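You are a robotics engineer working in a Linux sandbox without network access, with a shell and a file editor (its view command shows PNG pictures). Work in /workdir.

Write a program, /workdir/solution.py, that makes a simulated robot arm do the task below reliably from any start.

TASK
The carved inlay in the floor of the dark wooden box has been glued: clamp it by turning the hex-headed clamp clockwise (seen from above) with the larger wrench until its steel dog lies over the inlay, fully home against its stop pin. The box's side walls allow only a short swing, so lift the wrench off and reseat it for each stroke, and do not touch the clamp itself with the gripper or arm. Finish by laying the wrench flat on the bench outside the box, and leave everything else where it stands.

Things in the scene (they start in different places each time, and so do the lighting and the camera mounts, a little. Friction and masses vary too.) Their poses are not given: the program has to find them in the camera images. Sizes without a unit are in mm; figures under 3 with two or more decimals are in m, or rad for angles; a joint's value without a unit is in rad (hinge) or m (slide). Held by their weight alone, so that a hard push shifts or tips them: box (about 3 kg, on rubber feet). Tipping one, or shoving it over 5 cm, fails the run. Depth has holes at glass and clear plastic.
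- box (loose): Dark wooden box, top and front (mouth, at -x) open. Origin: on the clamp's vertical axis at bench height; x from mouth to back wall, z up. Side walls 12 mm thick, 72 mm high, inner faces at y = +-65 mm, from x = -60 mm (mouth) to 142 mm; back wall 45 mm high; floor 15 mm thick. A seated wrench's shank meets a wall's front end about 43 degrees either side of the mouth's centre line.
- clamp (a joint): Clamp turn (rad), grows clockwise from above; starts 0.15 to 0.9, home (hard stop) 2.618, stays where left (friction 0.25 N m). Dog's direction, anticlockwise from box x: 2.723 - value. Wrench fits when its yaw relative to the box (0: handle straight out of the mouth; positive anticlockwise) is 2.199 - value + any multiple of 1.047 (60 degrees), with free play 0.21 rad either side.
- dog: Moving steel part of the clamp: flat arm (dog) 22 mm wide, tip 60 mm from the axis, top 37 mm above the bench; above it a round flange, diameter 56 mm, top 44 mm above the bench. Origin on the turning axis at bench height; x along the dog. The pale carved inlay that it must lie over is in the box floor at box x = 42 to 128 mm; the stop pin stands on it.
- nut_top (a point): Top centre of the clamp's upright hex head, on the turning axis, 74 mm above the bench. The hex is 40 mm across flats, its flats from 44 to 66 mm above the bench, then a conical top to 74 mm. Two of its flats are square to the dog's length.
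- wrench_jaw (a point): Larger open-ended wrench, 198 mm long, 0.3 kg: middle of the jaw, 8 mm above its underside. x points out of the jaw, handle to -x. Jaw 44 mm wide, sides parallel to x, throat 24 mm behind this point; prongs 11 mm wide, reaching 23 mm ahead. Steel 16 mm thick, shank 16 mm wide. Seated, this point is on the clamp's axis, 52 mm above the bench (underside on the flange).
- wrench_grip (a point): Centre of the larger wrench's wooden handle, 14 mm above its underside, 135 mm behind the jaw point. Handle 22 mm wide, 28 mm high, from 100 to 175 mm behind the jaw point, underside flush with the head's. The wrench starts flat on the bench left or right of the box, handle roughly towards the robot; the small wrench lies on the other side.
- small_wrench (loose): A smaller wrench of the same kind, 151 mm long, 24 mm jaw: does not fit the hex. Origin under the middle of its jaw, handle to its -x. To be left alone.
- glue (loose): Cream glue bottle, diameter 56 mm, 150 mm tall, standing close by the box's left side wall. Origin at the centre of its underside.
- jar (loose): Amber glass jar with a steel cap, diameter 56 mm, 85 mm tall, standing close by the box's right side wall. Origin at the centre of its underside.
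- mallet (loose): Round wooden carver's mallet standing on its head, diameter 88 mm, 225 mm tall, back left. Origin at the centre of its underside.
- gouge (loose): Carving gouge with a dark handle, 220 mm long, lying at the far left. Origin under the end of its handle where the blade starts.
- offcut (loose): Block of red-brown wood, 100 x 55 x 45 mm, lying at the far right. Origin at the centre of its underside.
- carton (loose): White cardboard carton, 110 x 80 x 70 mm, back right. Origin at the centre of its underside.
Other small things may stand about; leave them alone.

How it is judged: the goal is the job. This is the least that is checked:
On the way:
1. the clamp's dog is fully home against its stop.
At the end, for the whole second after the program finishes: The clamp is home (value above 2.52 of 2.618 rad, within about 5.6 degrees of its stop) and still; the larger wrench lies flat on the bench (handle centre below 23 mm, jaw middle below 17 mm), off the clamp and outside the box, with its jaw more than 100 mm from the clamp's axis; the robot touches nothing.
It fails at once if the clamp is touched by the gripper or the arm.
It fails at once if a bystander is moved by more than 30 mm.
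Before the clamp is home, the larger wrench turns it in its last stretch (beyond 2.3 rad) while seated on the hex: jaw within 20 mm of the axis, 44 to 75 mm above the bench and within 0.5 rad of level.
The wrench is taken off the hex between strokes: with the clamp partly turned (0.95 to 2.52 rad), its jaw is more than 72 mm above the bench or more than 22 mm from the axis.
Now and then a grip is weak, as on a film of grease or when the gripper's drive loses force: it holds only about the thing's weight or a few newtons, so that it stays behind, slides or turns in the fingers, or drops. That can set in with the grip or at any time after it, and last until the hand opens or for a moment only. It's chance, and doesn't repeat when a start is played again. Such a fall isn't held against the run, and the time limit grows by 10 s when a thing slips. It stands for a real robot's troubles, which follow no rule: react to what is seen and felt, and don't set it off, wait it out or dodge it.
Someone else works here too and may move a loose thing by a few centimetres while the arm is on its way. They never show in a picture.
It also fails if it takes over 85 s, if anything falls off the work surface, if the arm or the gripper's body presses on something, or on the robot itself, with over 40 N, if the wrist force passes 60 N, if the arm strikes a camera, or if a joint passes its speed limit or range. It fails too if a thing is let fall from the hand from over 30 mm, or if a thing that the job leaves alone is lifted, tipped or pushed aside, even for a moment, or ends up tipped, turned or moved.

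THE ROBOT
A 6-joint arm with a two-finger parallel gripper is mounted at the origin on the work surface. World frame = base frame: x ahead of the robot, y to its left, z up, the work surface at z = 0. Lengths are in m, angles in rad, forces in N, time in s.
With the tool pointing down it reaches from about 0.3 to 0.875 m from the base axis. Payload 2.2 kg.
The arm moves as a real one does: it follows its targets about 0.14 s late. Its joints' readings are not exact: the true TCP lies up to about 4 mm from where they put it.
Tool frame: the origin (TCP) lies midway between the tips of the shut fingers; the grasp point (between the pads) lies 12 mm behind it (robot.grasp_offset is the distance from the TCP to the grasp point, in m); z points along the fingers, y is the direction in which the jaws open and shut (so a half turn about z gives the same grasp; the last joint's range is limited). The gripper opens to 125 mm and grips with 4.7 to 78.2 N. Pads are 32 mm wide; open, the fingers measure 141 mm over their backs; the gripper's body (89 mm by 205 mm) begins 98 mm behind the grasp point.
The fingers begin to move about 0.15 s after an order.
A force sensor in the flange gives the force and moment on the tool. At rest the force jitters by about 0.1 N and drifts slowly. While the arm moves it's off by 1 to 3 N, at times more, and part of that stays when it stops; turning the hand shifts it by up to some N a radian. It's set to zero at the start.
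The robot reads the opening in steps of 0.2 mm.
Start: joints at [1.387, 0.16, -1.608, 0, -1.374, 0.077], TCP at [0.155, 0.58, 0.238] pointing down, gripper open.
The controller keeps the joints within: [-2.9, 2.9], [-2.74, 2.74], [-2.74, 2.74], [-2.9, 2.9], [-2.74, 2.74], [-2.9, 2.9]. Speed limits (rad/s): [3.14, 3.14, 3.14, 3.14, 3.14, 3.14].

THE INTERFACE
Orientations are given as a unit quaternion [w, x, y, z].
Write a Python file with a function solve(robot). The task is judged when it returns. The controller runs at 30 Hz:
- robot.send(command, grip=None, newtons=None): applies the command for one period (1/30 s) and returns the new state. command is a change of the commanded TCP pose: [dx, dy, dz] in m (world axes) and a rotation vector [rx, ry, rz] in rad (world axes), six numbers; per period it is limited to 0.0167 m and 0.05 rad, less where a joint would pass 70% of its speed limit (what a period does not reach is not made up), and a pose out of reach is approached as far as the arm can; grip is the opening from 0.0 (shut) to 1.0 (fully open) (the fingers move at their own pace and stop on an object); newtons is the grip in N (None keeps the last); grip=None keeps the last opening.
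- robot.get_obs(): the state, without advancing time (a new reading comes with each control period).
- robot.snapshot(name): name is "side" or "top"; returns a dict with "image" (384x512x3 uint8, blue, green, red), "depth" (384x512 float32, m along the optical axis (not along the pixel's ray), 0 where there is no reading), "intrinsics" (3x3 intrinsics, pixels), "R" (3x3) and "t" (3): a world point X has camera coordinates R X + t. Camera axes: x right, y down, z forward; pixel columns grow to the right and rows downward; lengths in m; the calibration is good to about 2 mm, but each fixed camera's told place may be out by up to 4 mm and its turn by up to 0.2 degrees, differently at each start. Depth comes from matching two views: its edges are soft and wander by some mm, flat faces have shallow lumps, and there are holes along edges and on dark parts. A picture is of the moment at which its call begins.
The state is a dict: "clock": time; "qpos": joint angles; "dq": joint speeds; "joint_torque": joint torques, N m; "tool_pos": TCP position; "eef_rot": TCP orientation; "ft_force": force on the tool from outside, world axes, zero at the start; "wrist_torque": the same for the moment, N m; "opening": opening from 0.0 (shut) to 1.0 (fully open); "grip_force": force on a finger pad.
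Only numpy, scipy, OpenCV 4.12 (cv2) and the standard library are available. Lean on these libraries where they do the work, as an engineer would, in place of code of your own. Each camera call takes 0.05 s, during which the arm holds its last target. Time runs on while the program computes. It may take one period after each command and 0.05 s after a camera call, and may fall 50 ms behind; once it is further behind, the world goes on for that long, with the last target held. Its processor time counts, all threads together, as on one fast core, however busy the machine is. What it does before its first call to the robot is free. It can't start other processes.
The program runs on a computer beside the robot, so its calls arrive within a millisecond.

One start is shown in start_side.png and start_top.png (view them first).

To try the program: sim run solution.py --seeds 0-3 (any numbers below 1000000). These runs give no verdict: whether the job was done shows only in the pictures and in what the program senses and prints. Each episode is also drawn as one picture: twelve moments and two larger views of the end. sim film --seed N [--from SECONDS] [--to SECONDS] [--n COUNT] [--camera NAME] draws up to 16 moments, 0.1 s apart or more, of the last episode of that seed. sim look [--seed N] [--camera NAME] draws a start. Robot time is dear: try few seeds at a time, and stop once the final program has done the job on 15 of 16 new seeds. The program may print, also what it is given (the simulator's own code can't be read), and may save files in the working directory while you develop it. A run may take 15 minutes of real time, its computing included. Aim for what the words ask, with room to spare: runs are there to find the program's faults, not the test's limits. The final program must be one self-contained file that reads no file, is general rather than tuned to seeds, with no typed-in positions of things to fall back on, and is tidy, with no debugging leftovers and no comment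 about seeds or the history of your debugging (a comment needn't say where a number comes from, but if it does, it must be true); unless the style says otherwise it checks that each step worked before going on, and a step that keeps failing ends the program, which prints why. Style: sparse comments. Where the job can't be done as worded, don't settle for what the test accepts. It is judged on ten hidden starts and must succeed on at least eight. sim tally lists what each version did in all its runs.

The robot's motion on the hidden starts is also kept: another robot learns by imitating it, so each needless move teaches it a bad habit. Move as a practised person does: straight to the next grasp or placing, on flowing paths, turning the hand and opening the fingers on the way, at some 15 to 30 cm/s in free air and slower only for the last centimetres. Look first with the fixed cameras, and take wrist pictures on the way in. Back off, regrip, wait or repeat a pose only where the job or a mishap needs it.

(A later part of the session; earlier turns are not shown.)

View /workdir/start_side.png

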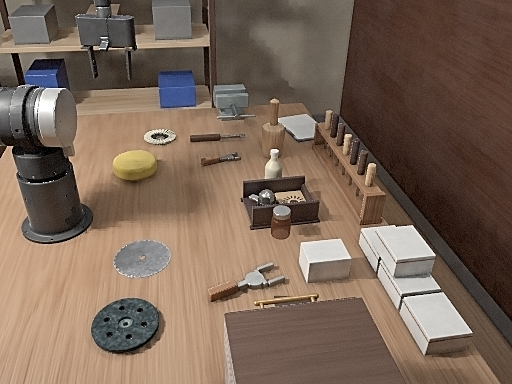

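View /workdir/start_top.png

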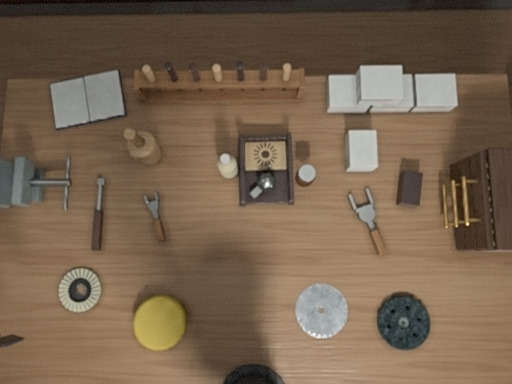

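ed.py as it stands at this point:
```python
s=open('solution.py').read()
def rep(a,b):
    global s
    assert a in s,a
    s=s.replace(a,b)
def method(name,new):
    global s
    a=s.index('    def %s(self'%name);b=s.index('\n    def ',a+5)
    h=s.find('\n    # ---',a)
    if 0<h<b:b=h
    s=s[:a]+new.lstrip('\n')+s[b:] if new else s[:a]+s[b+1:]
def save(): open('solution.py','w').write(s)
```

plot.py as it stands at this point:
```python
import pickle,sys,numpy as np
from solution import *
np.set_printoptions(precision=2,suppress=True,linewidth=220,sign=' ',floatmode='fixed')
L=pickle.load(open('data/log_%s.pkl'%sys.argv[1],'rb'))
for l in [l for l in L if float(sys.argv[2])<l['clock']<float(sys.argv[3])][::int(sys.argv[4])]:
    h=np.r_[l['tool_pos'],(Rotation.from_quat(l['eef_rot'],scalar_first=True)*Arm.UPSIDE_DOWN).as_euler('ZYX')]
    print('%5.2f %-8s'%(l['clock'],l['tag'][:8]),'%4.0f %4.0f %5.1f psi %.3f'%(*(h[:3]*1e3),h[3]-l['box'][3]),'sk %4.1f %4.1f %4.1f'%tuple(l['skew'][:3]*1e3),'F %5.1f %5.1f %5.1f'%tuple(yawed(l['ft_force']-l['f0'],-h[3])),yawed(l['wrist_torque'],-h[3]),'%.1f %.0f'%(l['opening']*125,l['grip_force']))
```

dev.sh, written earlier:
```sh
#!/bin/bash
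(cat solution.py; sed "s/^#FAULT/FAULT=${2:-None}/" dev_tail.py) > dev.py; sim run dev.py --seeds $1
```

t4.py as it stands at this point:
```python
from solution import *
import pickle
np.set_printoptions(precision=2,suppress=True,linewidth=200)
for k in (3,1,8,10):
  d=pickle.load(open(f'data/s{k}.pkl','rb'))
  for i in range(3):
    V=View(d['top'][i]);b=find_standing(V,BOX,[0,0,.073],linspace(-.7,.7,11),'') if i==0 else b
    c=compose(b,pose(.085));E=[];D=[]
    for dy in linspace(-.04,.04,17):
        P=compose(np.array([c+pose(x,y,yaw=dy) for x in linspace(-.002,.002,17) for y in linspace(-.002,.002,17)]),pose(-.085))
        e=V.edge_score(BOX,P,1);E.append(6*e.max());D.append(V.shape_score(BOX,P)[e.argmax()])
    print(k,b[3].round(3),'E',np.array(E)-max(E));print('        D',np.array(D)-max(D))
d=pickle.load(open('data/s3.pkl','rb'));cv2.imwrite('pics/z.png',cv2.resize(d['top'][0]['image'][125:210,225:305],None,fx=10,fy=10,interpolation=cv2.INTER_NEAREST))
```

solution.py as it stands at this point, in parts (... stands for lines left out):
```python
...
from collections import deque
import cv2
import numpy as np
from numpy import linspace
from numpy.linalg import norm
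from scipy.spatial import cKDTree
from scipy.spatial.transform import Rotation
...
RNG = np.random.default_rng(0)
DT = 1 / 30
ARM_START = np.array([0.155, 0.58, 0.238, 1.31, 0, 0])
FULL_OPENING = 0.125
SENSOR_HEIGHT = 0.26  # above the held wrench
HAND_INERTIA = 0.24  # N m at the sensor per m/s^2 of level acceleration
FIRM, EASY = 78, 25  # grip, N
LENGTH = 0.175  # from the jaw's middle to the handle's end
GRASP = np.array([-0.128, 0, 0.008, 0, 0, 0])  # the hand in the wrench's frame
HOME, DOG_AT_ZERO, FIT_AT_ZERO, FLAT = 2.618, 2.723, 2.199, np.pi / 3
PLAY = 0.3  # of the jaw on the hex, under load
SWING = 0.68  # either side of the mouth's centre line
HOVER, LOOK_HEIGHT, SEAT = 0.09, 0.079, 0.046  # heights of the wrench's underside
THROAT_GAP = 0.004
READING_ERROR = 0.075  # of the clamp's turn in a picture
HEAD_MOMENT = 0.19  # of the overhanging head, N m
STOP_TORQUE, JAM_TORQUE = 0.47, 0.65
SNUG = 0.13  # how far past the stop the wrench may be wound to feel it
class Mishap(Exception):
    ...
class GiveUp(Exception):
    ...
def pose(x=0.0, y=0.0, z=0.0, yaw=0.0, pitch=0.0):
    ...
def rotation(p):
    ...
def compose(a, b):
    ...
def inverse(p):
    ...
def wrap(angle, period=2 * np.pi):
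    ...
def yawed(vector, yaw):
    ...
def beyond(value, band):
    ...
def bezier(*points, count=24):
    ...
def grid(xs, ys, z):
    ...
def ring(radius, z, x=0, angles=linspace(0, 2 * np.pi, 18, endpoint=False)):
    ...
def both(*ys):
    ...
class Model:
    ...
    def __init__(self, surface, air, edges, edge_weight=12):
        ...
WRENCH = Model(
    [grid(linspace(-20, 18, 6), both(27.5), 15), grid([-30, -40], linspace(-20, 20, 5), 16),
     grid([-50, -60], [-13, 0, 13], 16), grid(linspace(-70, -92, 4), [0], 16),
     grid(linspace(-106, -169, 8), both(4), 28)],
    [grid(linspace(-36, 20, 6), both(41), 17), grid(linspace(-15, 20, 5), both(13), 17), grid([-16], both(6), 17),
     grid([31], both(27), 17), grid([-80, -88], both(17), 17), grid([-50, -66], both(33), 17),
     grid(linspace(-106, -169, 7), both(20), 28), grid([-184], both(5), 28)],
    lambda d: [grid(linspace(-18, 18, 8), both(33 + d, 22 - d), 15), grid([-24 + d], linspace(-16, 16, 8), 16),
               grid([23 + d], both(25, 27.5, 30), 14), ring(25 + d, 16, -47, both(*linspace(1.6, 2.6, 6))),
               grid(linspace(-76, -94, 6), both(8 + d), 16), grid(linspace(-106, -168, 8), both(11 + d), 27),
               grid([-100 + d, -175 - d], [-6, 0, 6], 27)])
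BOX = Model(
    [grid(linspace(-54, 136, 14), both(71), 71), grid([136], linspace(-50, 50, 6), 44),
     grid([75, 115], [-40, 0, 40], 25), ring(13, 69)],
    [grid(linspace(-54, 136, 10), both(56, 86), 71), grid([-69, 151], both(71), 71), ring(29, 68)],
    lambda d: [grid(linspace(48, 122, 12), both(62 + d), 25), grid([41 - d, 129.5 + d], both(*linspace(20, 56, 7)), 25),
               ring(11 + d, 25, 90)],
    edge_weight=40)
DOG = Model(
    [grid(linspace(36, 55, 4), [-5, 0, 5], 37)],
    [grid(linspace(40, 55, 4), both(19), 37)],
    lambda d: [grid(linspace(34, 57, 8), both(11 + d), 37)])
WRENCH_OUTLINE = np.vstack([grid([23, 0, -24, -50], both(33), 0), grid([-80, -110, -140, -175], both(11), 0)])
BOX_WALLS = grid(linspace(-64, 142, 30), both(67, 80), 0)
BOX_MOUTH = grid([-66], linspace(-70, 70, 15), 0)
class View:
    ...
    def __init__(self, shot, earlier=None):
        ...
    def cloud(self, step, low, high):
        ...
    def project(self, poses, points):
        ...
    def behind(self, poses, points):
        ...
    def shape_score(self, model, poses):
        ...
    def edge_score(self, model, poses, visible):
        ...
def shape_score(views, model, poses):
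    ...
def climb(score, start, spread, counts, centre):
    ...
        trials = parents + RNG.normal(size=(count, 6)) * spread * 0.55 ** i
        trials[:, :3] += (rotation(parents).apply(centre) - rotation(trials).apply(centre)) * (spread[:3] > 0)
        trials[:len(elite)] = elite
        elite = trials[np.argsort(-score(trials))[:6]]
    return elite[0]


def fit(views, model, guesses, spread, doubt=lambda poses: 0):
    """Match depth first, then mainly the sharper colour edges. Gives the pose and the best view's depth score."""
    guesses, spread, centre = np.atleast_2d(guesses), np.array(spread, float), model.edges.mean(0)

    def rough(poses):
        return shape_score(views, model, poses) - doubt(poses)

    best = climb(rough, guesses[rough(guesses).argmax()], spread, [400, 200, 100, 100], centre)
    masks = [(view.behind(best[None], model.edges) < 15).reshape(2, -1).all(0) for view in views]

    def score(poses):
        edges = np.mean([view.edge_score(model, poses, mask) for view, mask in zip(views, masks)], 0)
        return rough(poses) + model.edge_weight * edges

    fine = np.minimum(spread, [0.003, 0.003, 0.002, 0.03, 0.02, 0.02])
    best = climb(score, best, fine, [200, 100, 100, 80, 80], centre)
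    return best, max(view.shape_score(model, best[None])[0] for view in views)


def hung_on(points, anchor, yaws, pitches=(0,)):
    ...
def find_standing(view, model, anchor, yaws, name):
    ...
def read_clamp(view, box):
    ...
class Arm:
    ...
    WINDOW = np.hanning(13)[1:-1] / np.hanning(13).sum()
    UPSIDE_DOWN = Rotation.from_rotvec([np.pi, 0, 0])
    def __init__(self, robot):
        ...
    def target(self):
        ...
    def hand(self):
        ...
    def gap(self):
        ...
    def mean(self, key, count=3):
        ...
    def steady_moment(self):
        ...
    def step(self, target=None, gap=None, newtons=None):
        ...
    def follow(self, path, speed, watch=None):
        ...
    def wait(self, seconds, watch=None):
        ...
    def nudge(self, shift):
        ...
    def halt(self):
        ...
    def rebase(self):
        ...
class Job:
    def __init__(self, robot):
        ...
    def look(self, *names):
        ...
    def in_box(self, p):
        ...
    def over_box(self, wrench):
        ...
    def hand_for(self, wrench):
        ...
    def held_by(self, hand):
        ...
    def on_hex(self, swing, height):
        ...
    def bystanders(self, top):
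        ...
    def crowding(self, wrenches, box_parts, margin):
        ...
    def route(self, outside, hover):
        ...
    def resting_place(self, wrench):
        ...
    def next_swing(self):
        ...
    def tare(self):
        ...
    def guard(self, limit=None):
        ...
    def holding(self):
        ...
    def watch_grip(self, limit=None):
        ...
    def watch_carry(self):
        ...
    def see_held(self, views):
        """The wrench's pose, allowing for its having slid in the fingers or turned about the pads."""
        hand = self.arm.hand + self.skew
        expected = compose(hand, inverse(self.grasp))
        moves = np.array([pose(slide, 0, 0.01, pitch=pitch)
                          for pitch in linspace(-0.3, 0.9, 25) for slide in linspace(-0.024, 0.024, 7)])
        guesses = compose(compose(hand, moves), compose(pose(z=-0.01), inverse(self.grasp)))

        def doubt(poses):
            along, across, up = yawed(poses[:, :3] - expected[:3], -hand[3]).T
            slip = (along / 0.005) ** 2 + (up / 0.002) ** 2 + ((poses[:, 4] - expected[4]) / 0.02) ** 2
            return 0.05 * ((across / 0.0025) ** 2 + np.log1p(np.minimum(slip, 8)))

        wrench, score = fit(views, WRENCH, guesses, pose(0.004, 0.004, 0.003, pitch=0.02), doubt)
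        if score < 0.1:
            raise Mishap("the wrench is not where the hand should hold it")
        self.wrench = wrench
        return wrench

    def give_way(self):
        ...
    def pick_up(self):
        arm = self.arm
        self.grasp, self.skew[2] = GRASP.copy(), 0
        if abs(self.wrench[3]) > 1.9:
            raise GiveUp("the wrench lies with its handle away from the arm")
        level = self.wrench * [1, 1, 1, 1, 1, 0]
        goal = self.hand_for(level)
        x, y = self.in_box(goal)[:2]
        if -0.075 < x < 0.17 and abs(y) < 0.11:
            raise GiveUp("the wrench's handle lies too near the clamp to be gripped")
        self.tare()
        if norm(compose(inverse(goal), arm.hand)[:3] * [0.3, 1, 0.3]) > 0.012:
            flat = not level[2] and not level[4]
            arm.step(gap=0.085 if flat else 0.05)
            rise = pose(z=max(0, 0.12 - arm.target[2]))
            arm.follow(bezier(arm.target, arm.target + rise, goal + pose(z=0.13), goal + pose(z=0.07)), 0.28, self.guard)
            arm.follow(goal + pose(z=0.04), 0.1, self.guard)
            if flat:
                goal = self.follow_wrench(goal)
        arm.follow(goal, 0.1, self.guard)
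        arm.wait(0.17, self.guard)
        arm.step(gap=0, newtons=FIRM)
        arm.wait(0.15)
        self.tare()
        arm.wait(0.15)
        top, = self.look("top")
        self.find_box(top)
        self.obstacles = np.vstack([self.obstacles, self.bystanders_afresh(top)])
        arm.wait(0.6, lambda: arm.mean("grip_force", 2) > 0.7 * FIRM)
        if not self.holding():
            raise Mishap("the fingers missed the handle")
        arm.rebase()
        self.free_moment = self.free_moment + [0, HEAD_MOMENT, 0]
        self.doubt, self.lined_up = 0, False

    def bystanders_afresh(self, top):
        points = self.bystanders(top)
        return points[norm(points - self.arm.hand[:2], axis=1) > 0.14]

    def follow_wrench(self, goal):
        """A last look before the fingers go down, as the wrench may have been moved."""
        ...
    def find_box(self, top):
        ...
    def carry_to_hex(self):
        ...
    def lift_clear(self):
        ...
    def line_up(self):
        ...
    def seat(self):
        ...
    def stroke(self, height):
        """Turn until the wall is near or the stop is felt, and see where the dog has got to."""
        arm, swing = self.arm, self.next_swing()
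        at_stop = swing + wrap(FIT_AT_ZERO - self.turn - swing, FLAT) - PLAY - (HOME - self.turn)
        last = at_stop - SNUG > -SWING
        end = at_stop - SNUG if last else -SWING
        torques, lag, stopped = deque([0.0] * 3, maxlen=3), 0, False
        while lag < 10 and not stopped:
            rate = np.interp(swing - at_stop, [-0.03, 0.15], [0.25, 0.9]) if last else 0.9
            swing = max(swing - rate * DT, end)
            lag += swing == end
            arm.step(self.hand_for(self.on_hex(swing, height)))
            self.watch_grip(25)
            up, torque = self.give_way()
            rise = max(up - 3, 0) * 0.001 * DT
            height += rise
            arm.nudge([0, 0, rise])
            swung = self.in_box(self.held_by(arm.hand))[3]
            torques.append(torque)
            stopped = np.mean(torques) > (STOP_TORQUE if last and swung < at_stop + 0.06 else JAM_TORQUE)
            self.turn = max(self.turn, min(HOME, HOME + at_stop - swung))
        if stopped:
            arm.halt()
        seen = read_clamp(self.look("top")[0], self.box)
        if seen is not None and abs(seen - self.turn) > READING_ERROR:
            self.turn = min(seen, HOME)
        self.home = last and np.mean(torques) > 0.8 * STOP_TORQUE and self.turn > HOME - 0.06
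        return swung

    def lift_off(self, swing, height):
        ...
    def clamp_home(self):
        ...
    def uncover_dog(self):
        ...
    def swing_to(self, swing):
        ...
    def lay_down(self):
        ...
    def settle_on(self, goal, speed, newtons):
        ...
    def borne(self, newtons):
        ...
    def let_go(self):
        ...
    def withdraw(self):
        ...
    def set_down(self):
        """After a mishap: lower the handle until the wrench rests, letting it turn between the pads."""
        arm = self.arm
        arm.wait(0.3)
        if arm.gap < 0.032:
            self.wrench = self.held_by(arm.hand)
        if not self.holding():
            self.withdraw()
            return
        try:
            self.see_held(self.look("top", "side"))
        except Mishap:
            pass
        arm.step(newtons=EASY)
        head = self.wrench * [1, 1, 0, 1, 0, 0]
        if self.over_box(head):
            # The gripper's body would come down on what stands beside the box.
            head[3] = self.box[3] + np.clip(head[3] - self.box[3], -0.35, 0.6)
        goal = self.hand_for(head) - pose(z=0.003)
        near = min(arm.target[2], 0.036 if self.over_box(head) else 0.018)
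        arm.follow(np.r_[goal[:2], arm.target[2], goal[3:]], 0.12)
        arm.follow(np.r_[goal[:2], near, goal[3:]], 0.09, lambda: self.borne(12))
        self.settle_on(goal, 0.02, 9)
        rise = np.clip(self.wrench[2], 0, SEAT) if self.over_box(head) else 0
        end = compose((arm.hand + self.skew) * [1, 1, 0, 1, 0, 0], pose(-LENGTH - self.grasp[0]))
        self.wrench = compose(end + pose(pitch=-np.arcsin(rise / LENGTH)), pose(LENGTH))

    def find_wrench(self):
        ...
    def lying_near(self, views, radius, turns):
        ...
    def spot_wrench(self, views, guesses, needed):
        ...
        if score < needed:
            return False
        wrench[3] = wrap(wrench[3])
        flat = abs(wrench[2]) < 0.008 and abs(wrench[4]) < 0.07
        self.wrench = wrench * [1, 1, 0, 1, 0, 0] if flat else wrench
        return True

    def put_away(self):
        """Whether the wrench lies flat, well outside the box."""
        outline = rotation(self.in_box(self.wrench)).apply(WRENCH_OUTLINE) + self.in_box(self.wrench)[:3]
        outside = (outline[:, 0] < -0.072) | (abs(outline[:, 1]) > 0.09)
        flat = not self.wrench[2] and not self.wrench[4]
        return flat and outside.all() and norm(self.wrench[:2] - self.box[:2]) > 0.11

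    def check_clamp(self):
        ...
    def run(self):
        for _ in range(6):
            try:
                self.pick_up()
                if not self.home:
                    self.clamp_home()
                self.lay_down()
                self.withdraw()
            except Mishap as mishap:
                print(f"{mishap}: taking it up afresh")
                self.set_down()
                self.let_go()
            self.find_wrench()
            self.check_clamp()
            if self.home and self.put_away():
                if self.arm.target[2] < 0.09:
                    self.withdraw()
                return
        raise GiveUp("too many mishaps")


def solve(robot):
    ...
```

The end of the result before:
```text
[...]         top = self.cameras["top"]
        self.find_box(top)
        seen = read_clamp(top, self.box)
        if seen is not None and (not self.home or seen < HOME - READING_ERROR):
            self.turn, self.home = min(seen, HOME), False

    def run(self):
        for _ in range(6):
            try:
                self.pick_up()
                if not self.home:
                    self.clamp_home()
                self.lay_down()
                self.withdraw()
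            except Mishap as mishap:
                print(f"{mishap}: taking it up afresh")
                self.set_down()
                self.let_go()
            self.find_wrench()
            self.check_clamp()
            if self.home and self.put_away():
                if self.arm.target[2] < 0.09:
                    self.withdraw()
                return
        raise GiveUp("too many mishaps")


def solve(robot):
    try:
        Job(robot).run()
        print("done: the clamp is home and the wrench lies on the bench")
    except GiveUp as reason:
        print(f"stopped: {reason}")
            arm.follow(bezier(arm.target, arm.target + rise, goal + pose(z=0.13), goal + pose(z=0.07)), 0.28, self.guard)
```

```bash
cd /workdir; python3 - <<'E'
from ed import *
rep("doubt=lambda poses: 0","penalty=lambda poses: 0")
rep("- doubt(poses)","- penalty(poses)")
rep("        def doubt(poses):","        def implausibility(poses):")
rep("pitch=0.02), doubt)","pitch=0.02), implausibility)")
rep("""            arm.follow(bezier(arm.target, arm.target + rise, goal + pose(z=0.13), goal + pose(z=0.07)), 0.28, self.guard)
""","""            approach = bezier(arm.target, arm.target + rise, goal + pose(z=0.13), goal + pose(z=0.07))
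            arm.follow(approach, 0.28, self.guard)
""")
rep("""        self.obstacles = np.vstack([self.obstacles, self.bystanders_afresh(top)])
""","""        points = self.bystanders(top)
        self.obstacles = np.vstack([self.obstacles, points[norm(points - arm.hand[:2], axis=1) > 0.14]])
""")
method('bystanders_afresh','')
rep("""        except Mishap:
            pass
""","""        except Mishap:
            print("the wrench is hidden: setting it down by feel")
""")
rep("""        at_stop = swing""","""        at_stop = swing""")
rep("def put_away(self)","def is_put_away(self)");rep("self.put_away()","self.is_put_away()")
rep('''        """Whether the wrench lies flat, well outside the box."""\n''','')
save()
E
python3 - <<'E'
import pickle,numpy as np,cv2
L=pickle.load(open('data/log_6615.pkl','rb'));t=np.array([l['clock'] for l in L]);p=np.array([l['tool_pos'] for l in L]);v=np.linalg.norm(np.diff(p,axis=0),axis=1)/np.diff(t)
im=np.full((700,1400,3),255,'u1')
cv2.polylines(im,[np.c_[t[1:]*60,330-v*1000].astype('i4')],0,(0,0,0));cv2.polylines(im,[np.c_[t*60,330-p[:,2]*1000].astype('i4')],0,(255,0,0))
for y in(0,100,200,300):cv2.line(im,(0,330-y),(1400,330-y),(200,200,200))
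cv2.polylines(im,[np.c_[700-p[:,1]*800,800-p[:,0]*800].astype('i4')],0,(0,0,255));cv2.imwrite('pics/z.png',im)
E
sim run solution.py --seeds 100-107
```

View /workdir/pics/z.png

```text
seed 100: ran (23.54 s, 0.06 s of it while the program computed)
  peaks (forces smoothed over 0.04 s; joint_speed as a share of its limit): {'wrist_N': 5.64, 'joint_speed': 0.51}
  printed:
    clamp at 1.50 rad
    clamp at 2.54 rad
    clamp at 2.62 rad, against its stop
    done: the clamp is home and the wrench lies on the bench
seed 101: ran (27.55 s, 0.07 s of it while the program computed)
  peaks (forces smoothed over 0.04 s; joint_speed as a share of its limit): {'wrist_N': 19.32, 'joint_speed': 0.51}
  printed:
    the wrench turned in the fingers: taking it up afresh
    clamp at 1.49 rad
    clamp at 2.54 rad
    clamp at 2.62 rad, against its stop
    done: the clamp is home and the wrench lies on the bench
seed 102: ran (24.13 s, 0.05 s of it while the program computed)
  peaks (forces smoothed over 0.04 s; joint_speed as a share of its limit): {'wrist_N': 4.85, 'joint_speed': 0.53}; upsets: ['wrench was moved 26 mm at 3.4 s']
  printed:
    clamp at 1.50 rad
    clamp at 2.54 rad
    clamp at 2.62 rad, against its stop
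    done: the clamp is home and the wrench lies on the bench
seed 103: ran (23.68 s, 0.07 s of it while the program computed)
  peaks (forces smoothed over 0.04 s; joint_speed as a share of its limit): {'wrist_N': 9.14, 'joint_speed': 0.51}; upsets: ['wrench was moved 18 mm at 3.3 s']
  printed:
    clamp at 1.50 rad
    clamp at 2.54 rad
    clamp at 2.62 rad, against its stop
    done: the clamp is home and the wrench lies on the bench
seed 104: ran (22.12 s, 0.05 s of it while the program computed)
  peaks (forces smoothed over 0.04 s; joint_speed as a share of its limit): {'wrist_N': 5.21, 'joint_speed': 0.51}
  printed:
    clamp at 1.49 rad
    clamp at 2.54 rad
    clamp at 2.62 rad, against its stop
    done: the clamp is home and the wrench lies on the bench
seed 105: ran (33.01 s, 0.24 s of it while the program computed)
  peaks (forces smoothed over 0.04 s; joint_speed as a share of its limit): {'wrist_N': 22.3, 'joint_speed': 0.53}; upsets: ['wrench was moved 29 mm at 1.7 s']
  printed:
    clamp at 1.49 rad
    the hand met something: taking it up afresh
    clamp at 2.55 rad
    clamp at 2.62 rad, against its stop
    done: the clamp is home and the wrench lies on the bench
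seed 106: ran (26.23 s, 0.05 s of it while the program computed)
  peaks (forces smoothed over 0.04 s; joint_speed as a share of its limit): {'wrist_N': 5.77, 'joint_speed': 0.51}
  printed:
    the grip has gone slack: taking it up afresh
    clamp at 1.50 rad
    clamp at 2.54 rad
    clamp at 2.62 rad, against its stop
    done: the clamp is home and the wrench lies on the bench
seed 107: ran (22.33 s, 0.05 s of it while the program computed)
  peaks (forces smoothed over 0.04 s; joint_speed as a share of its limit): {'wrist_N': 4.93, 'joint_speed': 0.51}
  printed:
    clamp at 1.49 rad
    clamp at 2.54 rad
    clamp at 2.62 rad, against its stop
    done: the clamp is home and the wrench lies on the bench
seed 100 drawn, picture: /workdir/pics/film_46_100.png
seed 101 drawn, picture: /workdir/pics/film_46_101.png
seed 102 drawn, picture: /workdir/pics/film_46_102.png
seed 103 drawn, picture: /workdir/pics/film_46_103.png
seed 104 drawn, picture: /workdir/pics/film_46_104.png
seed 105 drawn, picture: /workdir/pics/film_46_105.png
seed 106 drawn, picture: /workdir/pics/film_46_106.png
seed 107 drawn, picture: /workdir/pics/film_46_107.png
8 run
```

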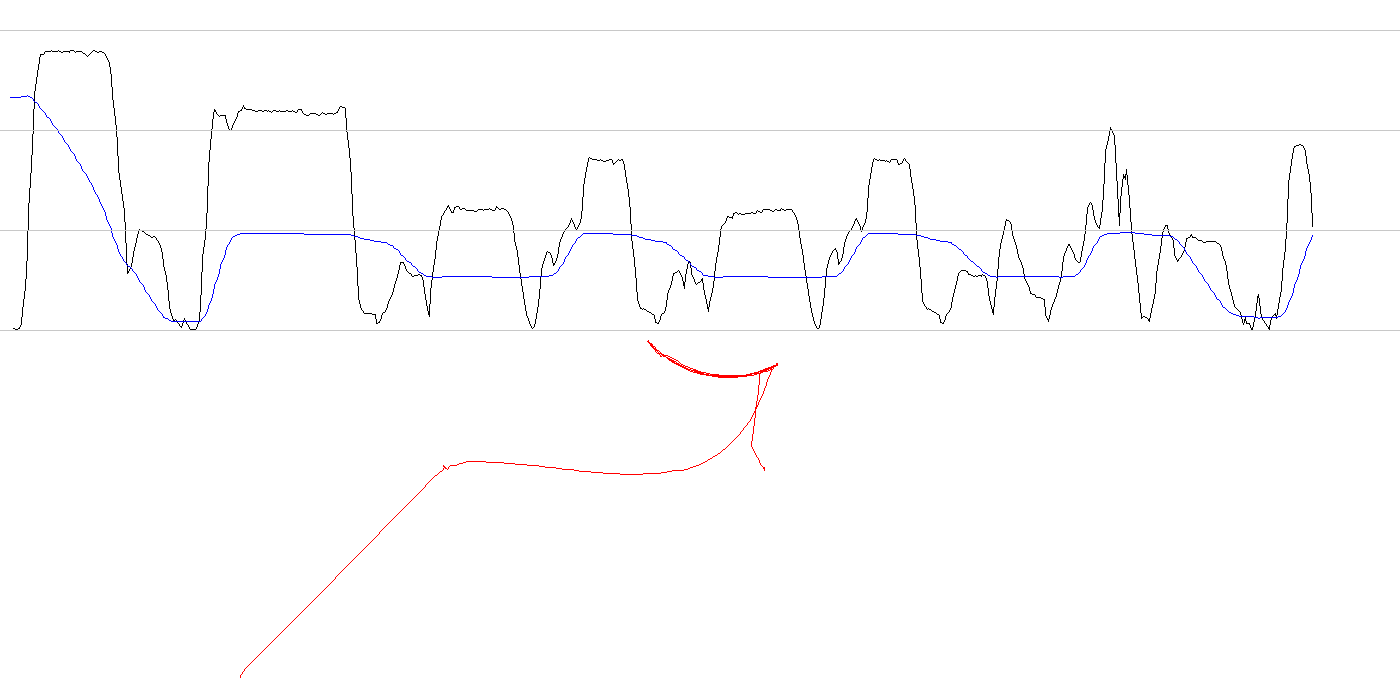

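```bash
cd /workdir; sim film --seed 105 --from 9 --to 21 --n 16; sim film --seed 101 --from 2.5 --to 9 --n 12; sim tally | tail -2
```

```text
picture: /workdir/pics/part_1_105.png
picture: /workdir/pics/part_2_101.png
version 22, dev.py: 1 runs, on seeds 11; peak wrist force 6 N, highest fall 15 mm, largest shift of a thing to be left alone 0 mm
version 23, solution.py as it stands: 8 runs, on seeds 100-107; peak wrist force 22 N, highest fall 18 mm, largest shift of a thing to be left alone 0 mm
```

View /workdir/pics/part_1_105.png

View /workdir/pics/part_2_101.png

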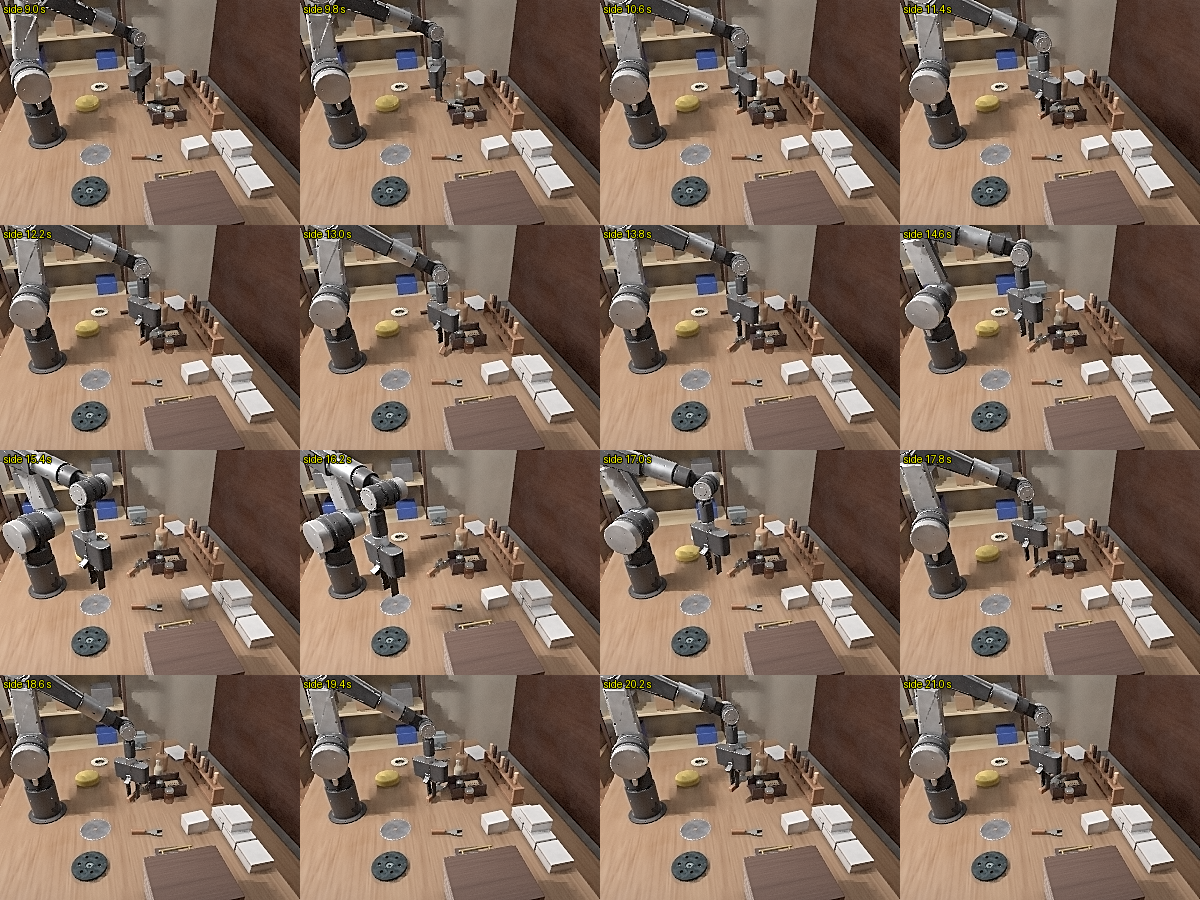

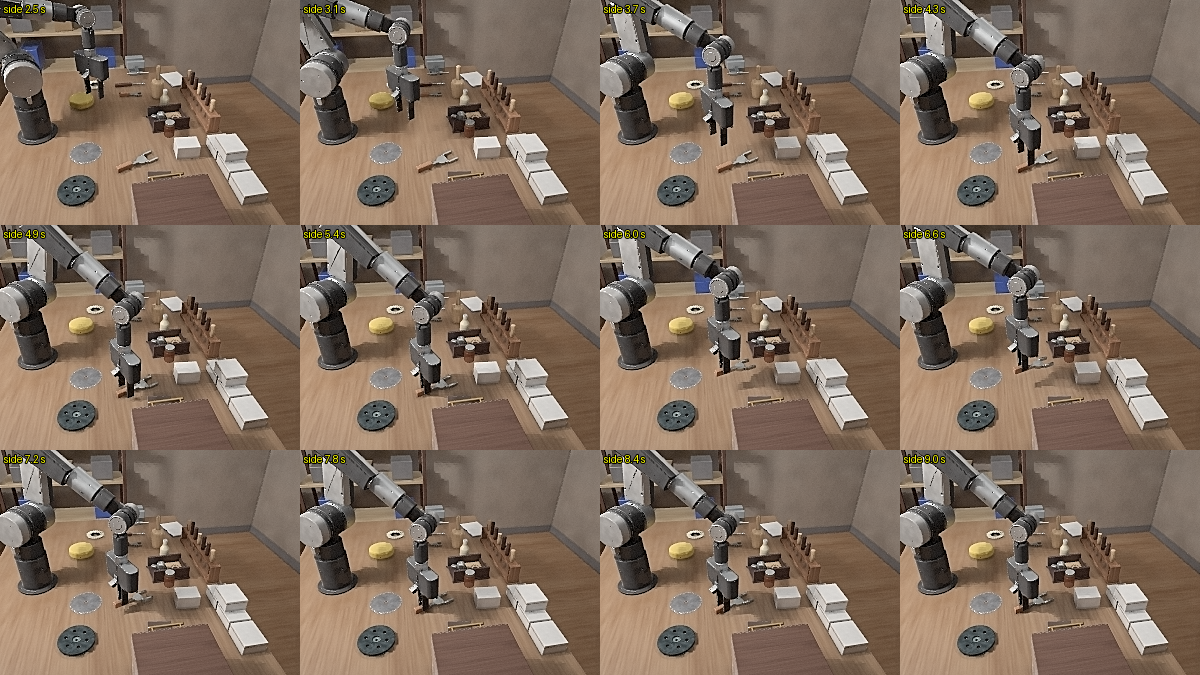

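```bash
cd /workdir; rm data/log* data/shots*; ./dev.sh 105 None 15.5; f=$(ls data | grep log_ | sed 's/log_//;s/.pkl//'); python3 plot.py $f 10.4 14 2; sim film --seed 105 --from 11 --to 13.5 --n 6 --camera top
```

```text
seed 105: ran (16.82 s, 0.05 s of it while the program computed)
  peaks (forces smoothed over 0.04 s; joint_speed as a share of its limit): {'wrist_N': 5.99, 'joint_speed': 0.51}; upsets: ['wrench was moved 29 mm at 1.7 s']
  printed:
       0.00 find_standing  B [643.9, 56.7, 0.0, -6.9, 0.0, 0.0] 1.23 
       0.00 find_standing  W [552.2, 330.3, 0.0, 90.0, 0.0, 0.0] 1.41 
       0.00 read_clamp     D [643.9, 56.7, 0.0, 2266.4, 0.0, 0.0] 1.43 v=0.450
       0.00 __init__       B [639.5, 53.5, 0.0, -6.9, 0.0, 0.0] 0.78 
       2.02 follow_wrench  W [574.5, 347.7, 0.0, 108.5, 0.0, 0.0] 1.01 
       3.10 find_box       B [644.4, 57.4, 0.0, -17.9, 0.0, 0.0] 1.23 
       6.22 find_box       B [644.9, 57.2, 0.0, -17.8, 0.0, 0.0] 0.49 
       6.22 see_held       W [641.7, 54.8, 81.1, 655.9, 1.8, 1.4] 0.81 
       8.98 read_clamp     D [644.2, 57.0, 0.0, 1190.3, 0.0, 0.0] 1.19 v=1.520
    clamp at 1.49 rad
       11.10 find_box       B [644.9, 57.6, 0.0, -20.2, 0.0, 0.0] 0.46 
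       11.10 see_held       W [642.4, 55.6, 80.7, 651.9, -2.0, 0.8] 0.72 
       13.70 read_clamp     D [644.2, 57.0, 0.0, 142.3, 0.0, 0.0] 1.21 v=2.568
    clamp at 2.54 rad
    stopped: dev limit
    phases pick_up@0.0 carry_to_hex@3.3 line_up@5.7 seat@6.2 stroke@7.2 lift_off@9.0 swing_to@9.7 line_up@10.6 seat@11.1 stroke@11.9 lift_off@13.7 swing_to@14.4 line_up@15.3
    log 6438
seed 105 drawn, picture: /workdir/pics/film_47_105.png
1 run
10.43 swing_to  512   47  99.1 psi 0.073 sk  1.7  2.9  0.0 F  -0.4   0.9  -0.0 [ 0.02  0.23 -0.05] 21.6 78
10.50 swing_to  513   36  99.1 psi 0.159 sk  1.7  2.9  0.0 F  -0.1   0.5   0.3 [ 0.02  0.14 -0.03] 21.6 78
10.57 swing_to  514   25  98.7 psi 0.245 sk  1.7  2.9  0.0 F  -0.9   1.5   0.7 [ 0.03  0.37 -0.06] 21.6 78
10.63 line_up   517   14  98.3 psi 0.330 sk  1.7  2.9  0.0 F  -1.7  -1.0  -1.3 [ 0.04  0.31 -0.05] 21.6 78
10.70 line_up   521    3  98.4 psi 0.416 sk  1.7  2.9  0.0 F  -0.9   2.8  -0.8 [ 0.01  0.20 -0.05] 21.6 78
10.77 line_up   526   -7  98.5 psi 0.497 sk  1.7  2.9  0.0 F  -0.6   0.2  -1.3 [-0.04  0.24 -0.04] 21.6 78
10.83 line_up   531  -15  98.1 psi 0.565 sk  1.7  2.9  0.0 F  -0.6  -0.6  -0.1 [-0.13  0.18 -0.03] 21.6 78
10.90 line_up   534  -22  97.3 psi 0.614 sk  1.7  2.9  0.0 F  -0.1  -1.1   0.2 [-0.18  0.17 -0.05] 21.6 78
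10.97 line_up   535  -25  96.0 psi 0.643 sk  1.7  2.9  0.0 F  -0.2   0.2   0.2 [-0.07  0.24 -0.02] 21.6 78
11.03 line_up   536  -26  94.2 psi 0.657 sk  1.7  2.9  0.0 F   0.1   0.7   0.1 [-0.01  0.20 -0.07] 21.6 78
11.10 line_up   537  -26  92.5 psi 0.664 sk  1.7  2.9  0.0 F  -0.7   1.5  -0.1 [ 0.02  0.17 -0.06] 21.6 78
11.27 seat      538  -26  89.8 psi 0.669 sk  2.6  3.4  0.0 F  -0.0   0.5   0.0 [ 0.01  0.21 -0.06] 21.6 78
11.33 seat      539  -26  89.3 psi 0.670 sk  2.6  3.4  0.0 F   1.2   0.1   0.6 [ 0.03  0.16 -0.05] 21.6 78
11.40 seat      539  -27  87.9 psi 0.670 sk  2.6  3.4  0.0 F  -0.1   0.2   1.2 [-0.05  0.11 -0.05] 21.6 78
11.47 seat      538  -27  85.4 psi 0.670 sk  2.6  3.4  0.0 F  -0.0   0.9   0.5 [ 0.04  0.16 -0.07] 21.6 78
11.53 seat      538  -27  82.3 psi 0.670 sk  2.6  3.4  0.0 F   0.3  -0.3   0.4 [ 0.02  0.17 -0.07] 21.6 78
11.60 seat      537  -27  78.7 psi 0.670 sk  2.6  3.4  0.0 F   0.8  -0.3   1.0 [ 0.01  0.16 -0.06] 21.6 78
11.67 seat      537  -27  74.9 psi 0.669 sk  2.6  3.4  0.0 F   0.3   0.0  -0.2 [ 0.02  0.19 -0.06] 21.6 78
11.73 seat      537  -27  71.2 psi 0.669 sk  2.6  3.4  0.0 F   0.5   0.7  -0.4 [ 0.04  0.20 -0.05] 21.6 78
11.80 seat      537  -27  67.5 psi 0.669 sk  2.6  3.4  0.0 F   0.8   0.8  -0.4 [ 0.04  0.19 -0.06] 21.6 78
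11.87 seat      537  -27  63.9 psi 0.669 sk  2.6  3.4  0.0 F   0.1   0.3  -0.3 [-0.00  0.16 -0.06] 21.6 78
11.93 stroke    537  -27  60.2 psi 0.669 sk  2.6  3.4  0.0 F   1.3   0.4   0.2 [-0.00  0.19 -0.01] 21.6 78
12.00 stroke    537  -27  56.6 psi 0.669 sk  2.6  3.4  0.0 F   1.9   0.2  -1.1 [-0.02  0.16 -0.05] 21.6 78
12.07 stroke    536  -27  53.9 psi 0.665 sk  2.6  3.4  0.0 F   0.4   0.9  -1.2 [ 0.02  0.19 -0.03] 21.6 78
12.13 stroke    535  -27  53.3 psi 0.652 sk  2.6  3.4  0.0 F   0.0  -0.3   1.2 [ 0.00  0.10 -0.02] 21.6 78
12.20 stroke    534  -25  53.1 psi 0.628 sk  2.6  3.4  0.0 F  -0.6   1.3   1.8 [ 0.39 -0.04  0.20] 21.6 78
12.27 stroke    531  -20  53.2 psi 0.589 sk  2.6  3.3  0.0 F  -1.1   1.3   3.4 [ 0.57 -0.06  0.27] 21.6 78
12.33 stroke    527  -14  53.2 psi 0.540 sk  2.8  3.1  0.0 F  -0.3   1.0   3.1 [ 0.65 -0.02  0.29] 21.6 78
12.40 stroke    524   -8  53.3 psi 0.484 sk  2.9  2.8  0.0 F  -0.6   0.1   2.0 [ 0.65 -0.03  0.26] 21.6 78
12.47 stroke    521   -0  53.3 psi 0.426 sk  3.1  2.5  0.0 F   0.2   1.5   0.9 [ 0.49  0.01  0.25] 21.6 78
12.53 stroke    518    7  53.5 psi 0.368 sk  3.2  2.3  0.0 F   0.1  -1.4   1.5 [ 0.17  0.06  0.29] 21.6 78
12.60 stroke    515   15  53.5 psi 0.307 sk  3.2  2.3  0.0 F  -1.4  -0.2   1.0 [ 0.03  0.03  0.20] 21.6 78
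12.67 stroke    513   22  53.5 psi 0.247 sk  3.2  2.3  0.0 F   0.4  -1.4   0.2 [-0.02  0.08  0.20] 21.6 78
12.73 stroke    512   30  53.5 psi 0.187 sk  3.2  2.3  0.0 F   0.8  -1.5   0.6 [-0.02  0.03  0.16] 21.6 78
12.80 stroke    511   38  53.6 psi 0.127 sk  3.2  2.3  0.0 F   0.9  -0.9   1.0 [-0.02  0.01  0.18] 21.6 78
12.87 stroke    510   46  53.6 psi 0.067 sk  3.2  2.3  0.0 F   0.7  -2.4   1.0 [ 0.02 -0.04  0.17] 21.6 78
12.93 stroke    510   54  53.5 psi 0.008 sk  3.2  2.3  0.0 F   2.3  -2.3   0.1 [ 0.05 -0.27  0.21] 21.6 78
13.00 stroke    510   61  53.4 psi -0.052 sk  3.2  2.3  0.0 F   3.1  -1.8  -0.1 [ 0.08 -0.41  0.25] 21.6 78
13.07 stroke    511   69  53.4 psi -0.111 sk  3.1  2.3  0.0 F   2.6  -1.4  -0.3 [ 0.09 -0.28  0.28] 21.6 78
13.13 stroke    512   77  53.4 psi -0.171 sk  3.1  2.3  0.0 F   1.2  -1.8   0.8 [ 0.07 -0.18  0.30] 21.6 78
13.20 stroke    514   85  53.3 psi -0.231 sk  3.1  2.3  0.0 F   2.1  -2.1   1.8 [ 0.08 -0.03  0.28] 21.6 78
13.27 stroke    516   92  53.3 psi -0.291 sk  3.1  2.3  0.0 F   1.1  -0.6   1.3 [ 0.08 -0.04  0.31] 21.6 78
13.33 stroke    519  100  53.3 psi -0.351 sk  3.1  2.3  0.0 F   2.1  -2.7   0.4 [ 0.11 -0.06  0.28] 21.6 78
13.40 stroke    522  107  53.3 psi -0.410 sk  3.1  2.3  0.0 F   1.2  -3.0   1.7 [ 0.10 -0.07  0.33] 21.6 78
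13.47 stroke    525  114  53.2 psi -0.470 sk  3.1  2.3  0.0 F   0.8  -2.1   2.5 [ 0.11 -0.06  0.32] 21.6 78
13.53 stroke    529  121  53.2 psi -0.529 sk  3.1  2.3  0.0 F   1.3  -0.7   3.1 [ 0.06 -0.13  0.34] 21.6 78
13.60 stroke    533  127  53.2 psi -0.583 sk  3.1  2.3  0.0 F   1.9  -1.5   3.0 [ 0.02 -0.17  0.21] 21.6 78
13.67 stroke    537  132  53.1 psi -0.625 sk  3.1  2.3  0.0 F   3.6  -3.1   3.0 [-0.11 -0.33  0.16] 21.6 78
13.78 lift_off  540  136  53.0 psi -0.664 sk  3.1  2.3  0.0 F   3.5  -1.7   1.9 [-0.09 -0.52  0.20] 21.6 78
13.85 lift_off  540  136  53.1 psi -0.672 sk  3.1  2.3  0.0 F   3.7  -1.8   1.5 [ 0.06 -0.63  0.26] 21.6 78
13.92 lift_off  540  137  53.3 psi -0.673 sk  3.1  2.3  0.0 F   4.7  -1.3   0.8 [ 0.13 -0.82  0.29] 21.6 78
13.98 lift_off  540  136  53.3 psi -0.669 sk  3.1  2.3  0.0 F   6.5  -2.1   0.4 [-0.16 -1.08 -0.04] 21.6 78
picture: /workdir/pics/part_3_105.png
```

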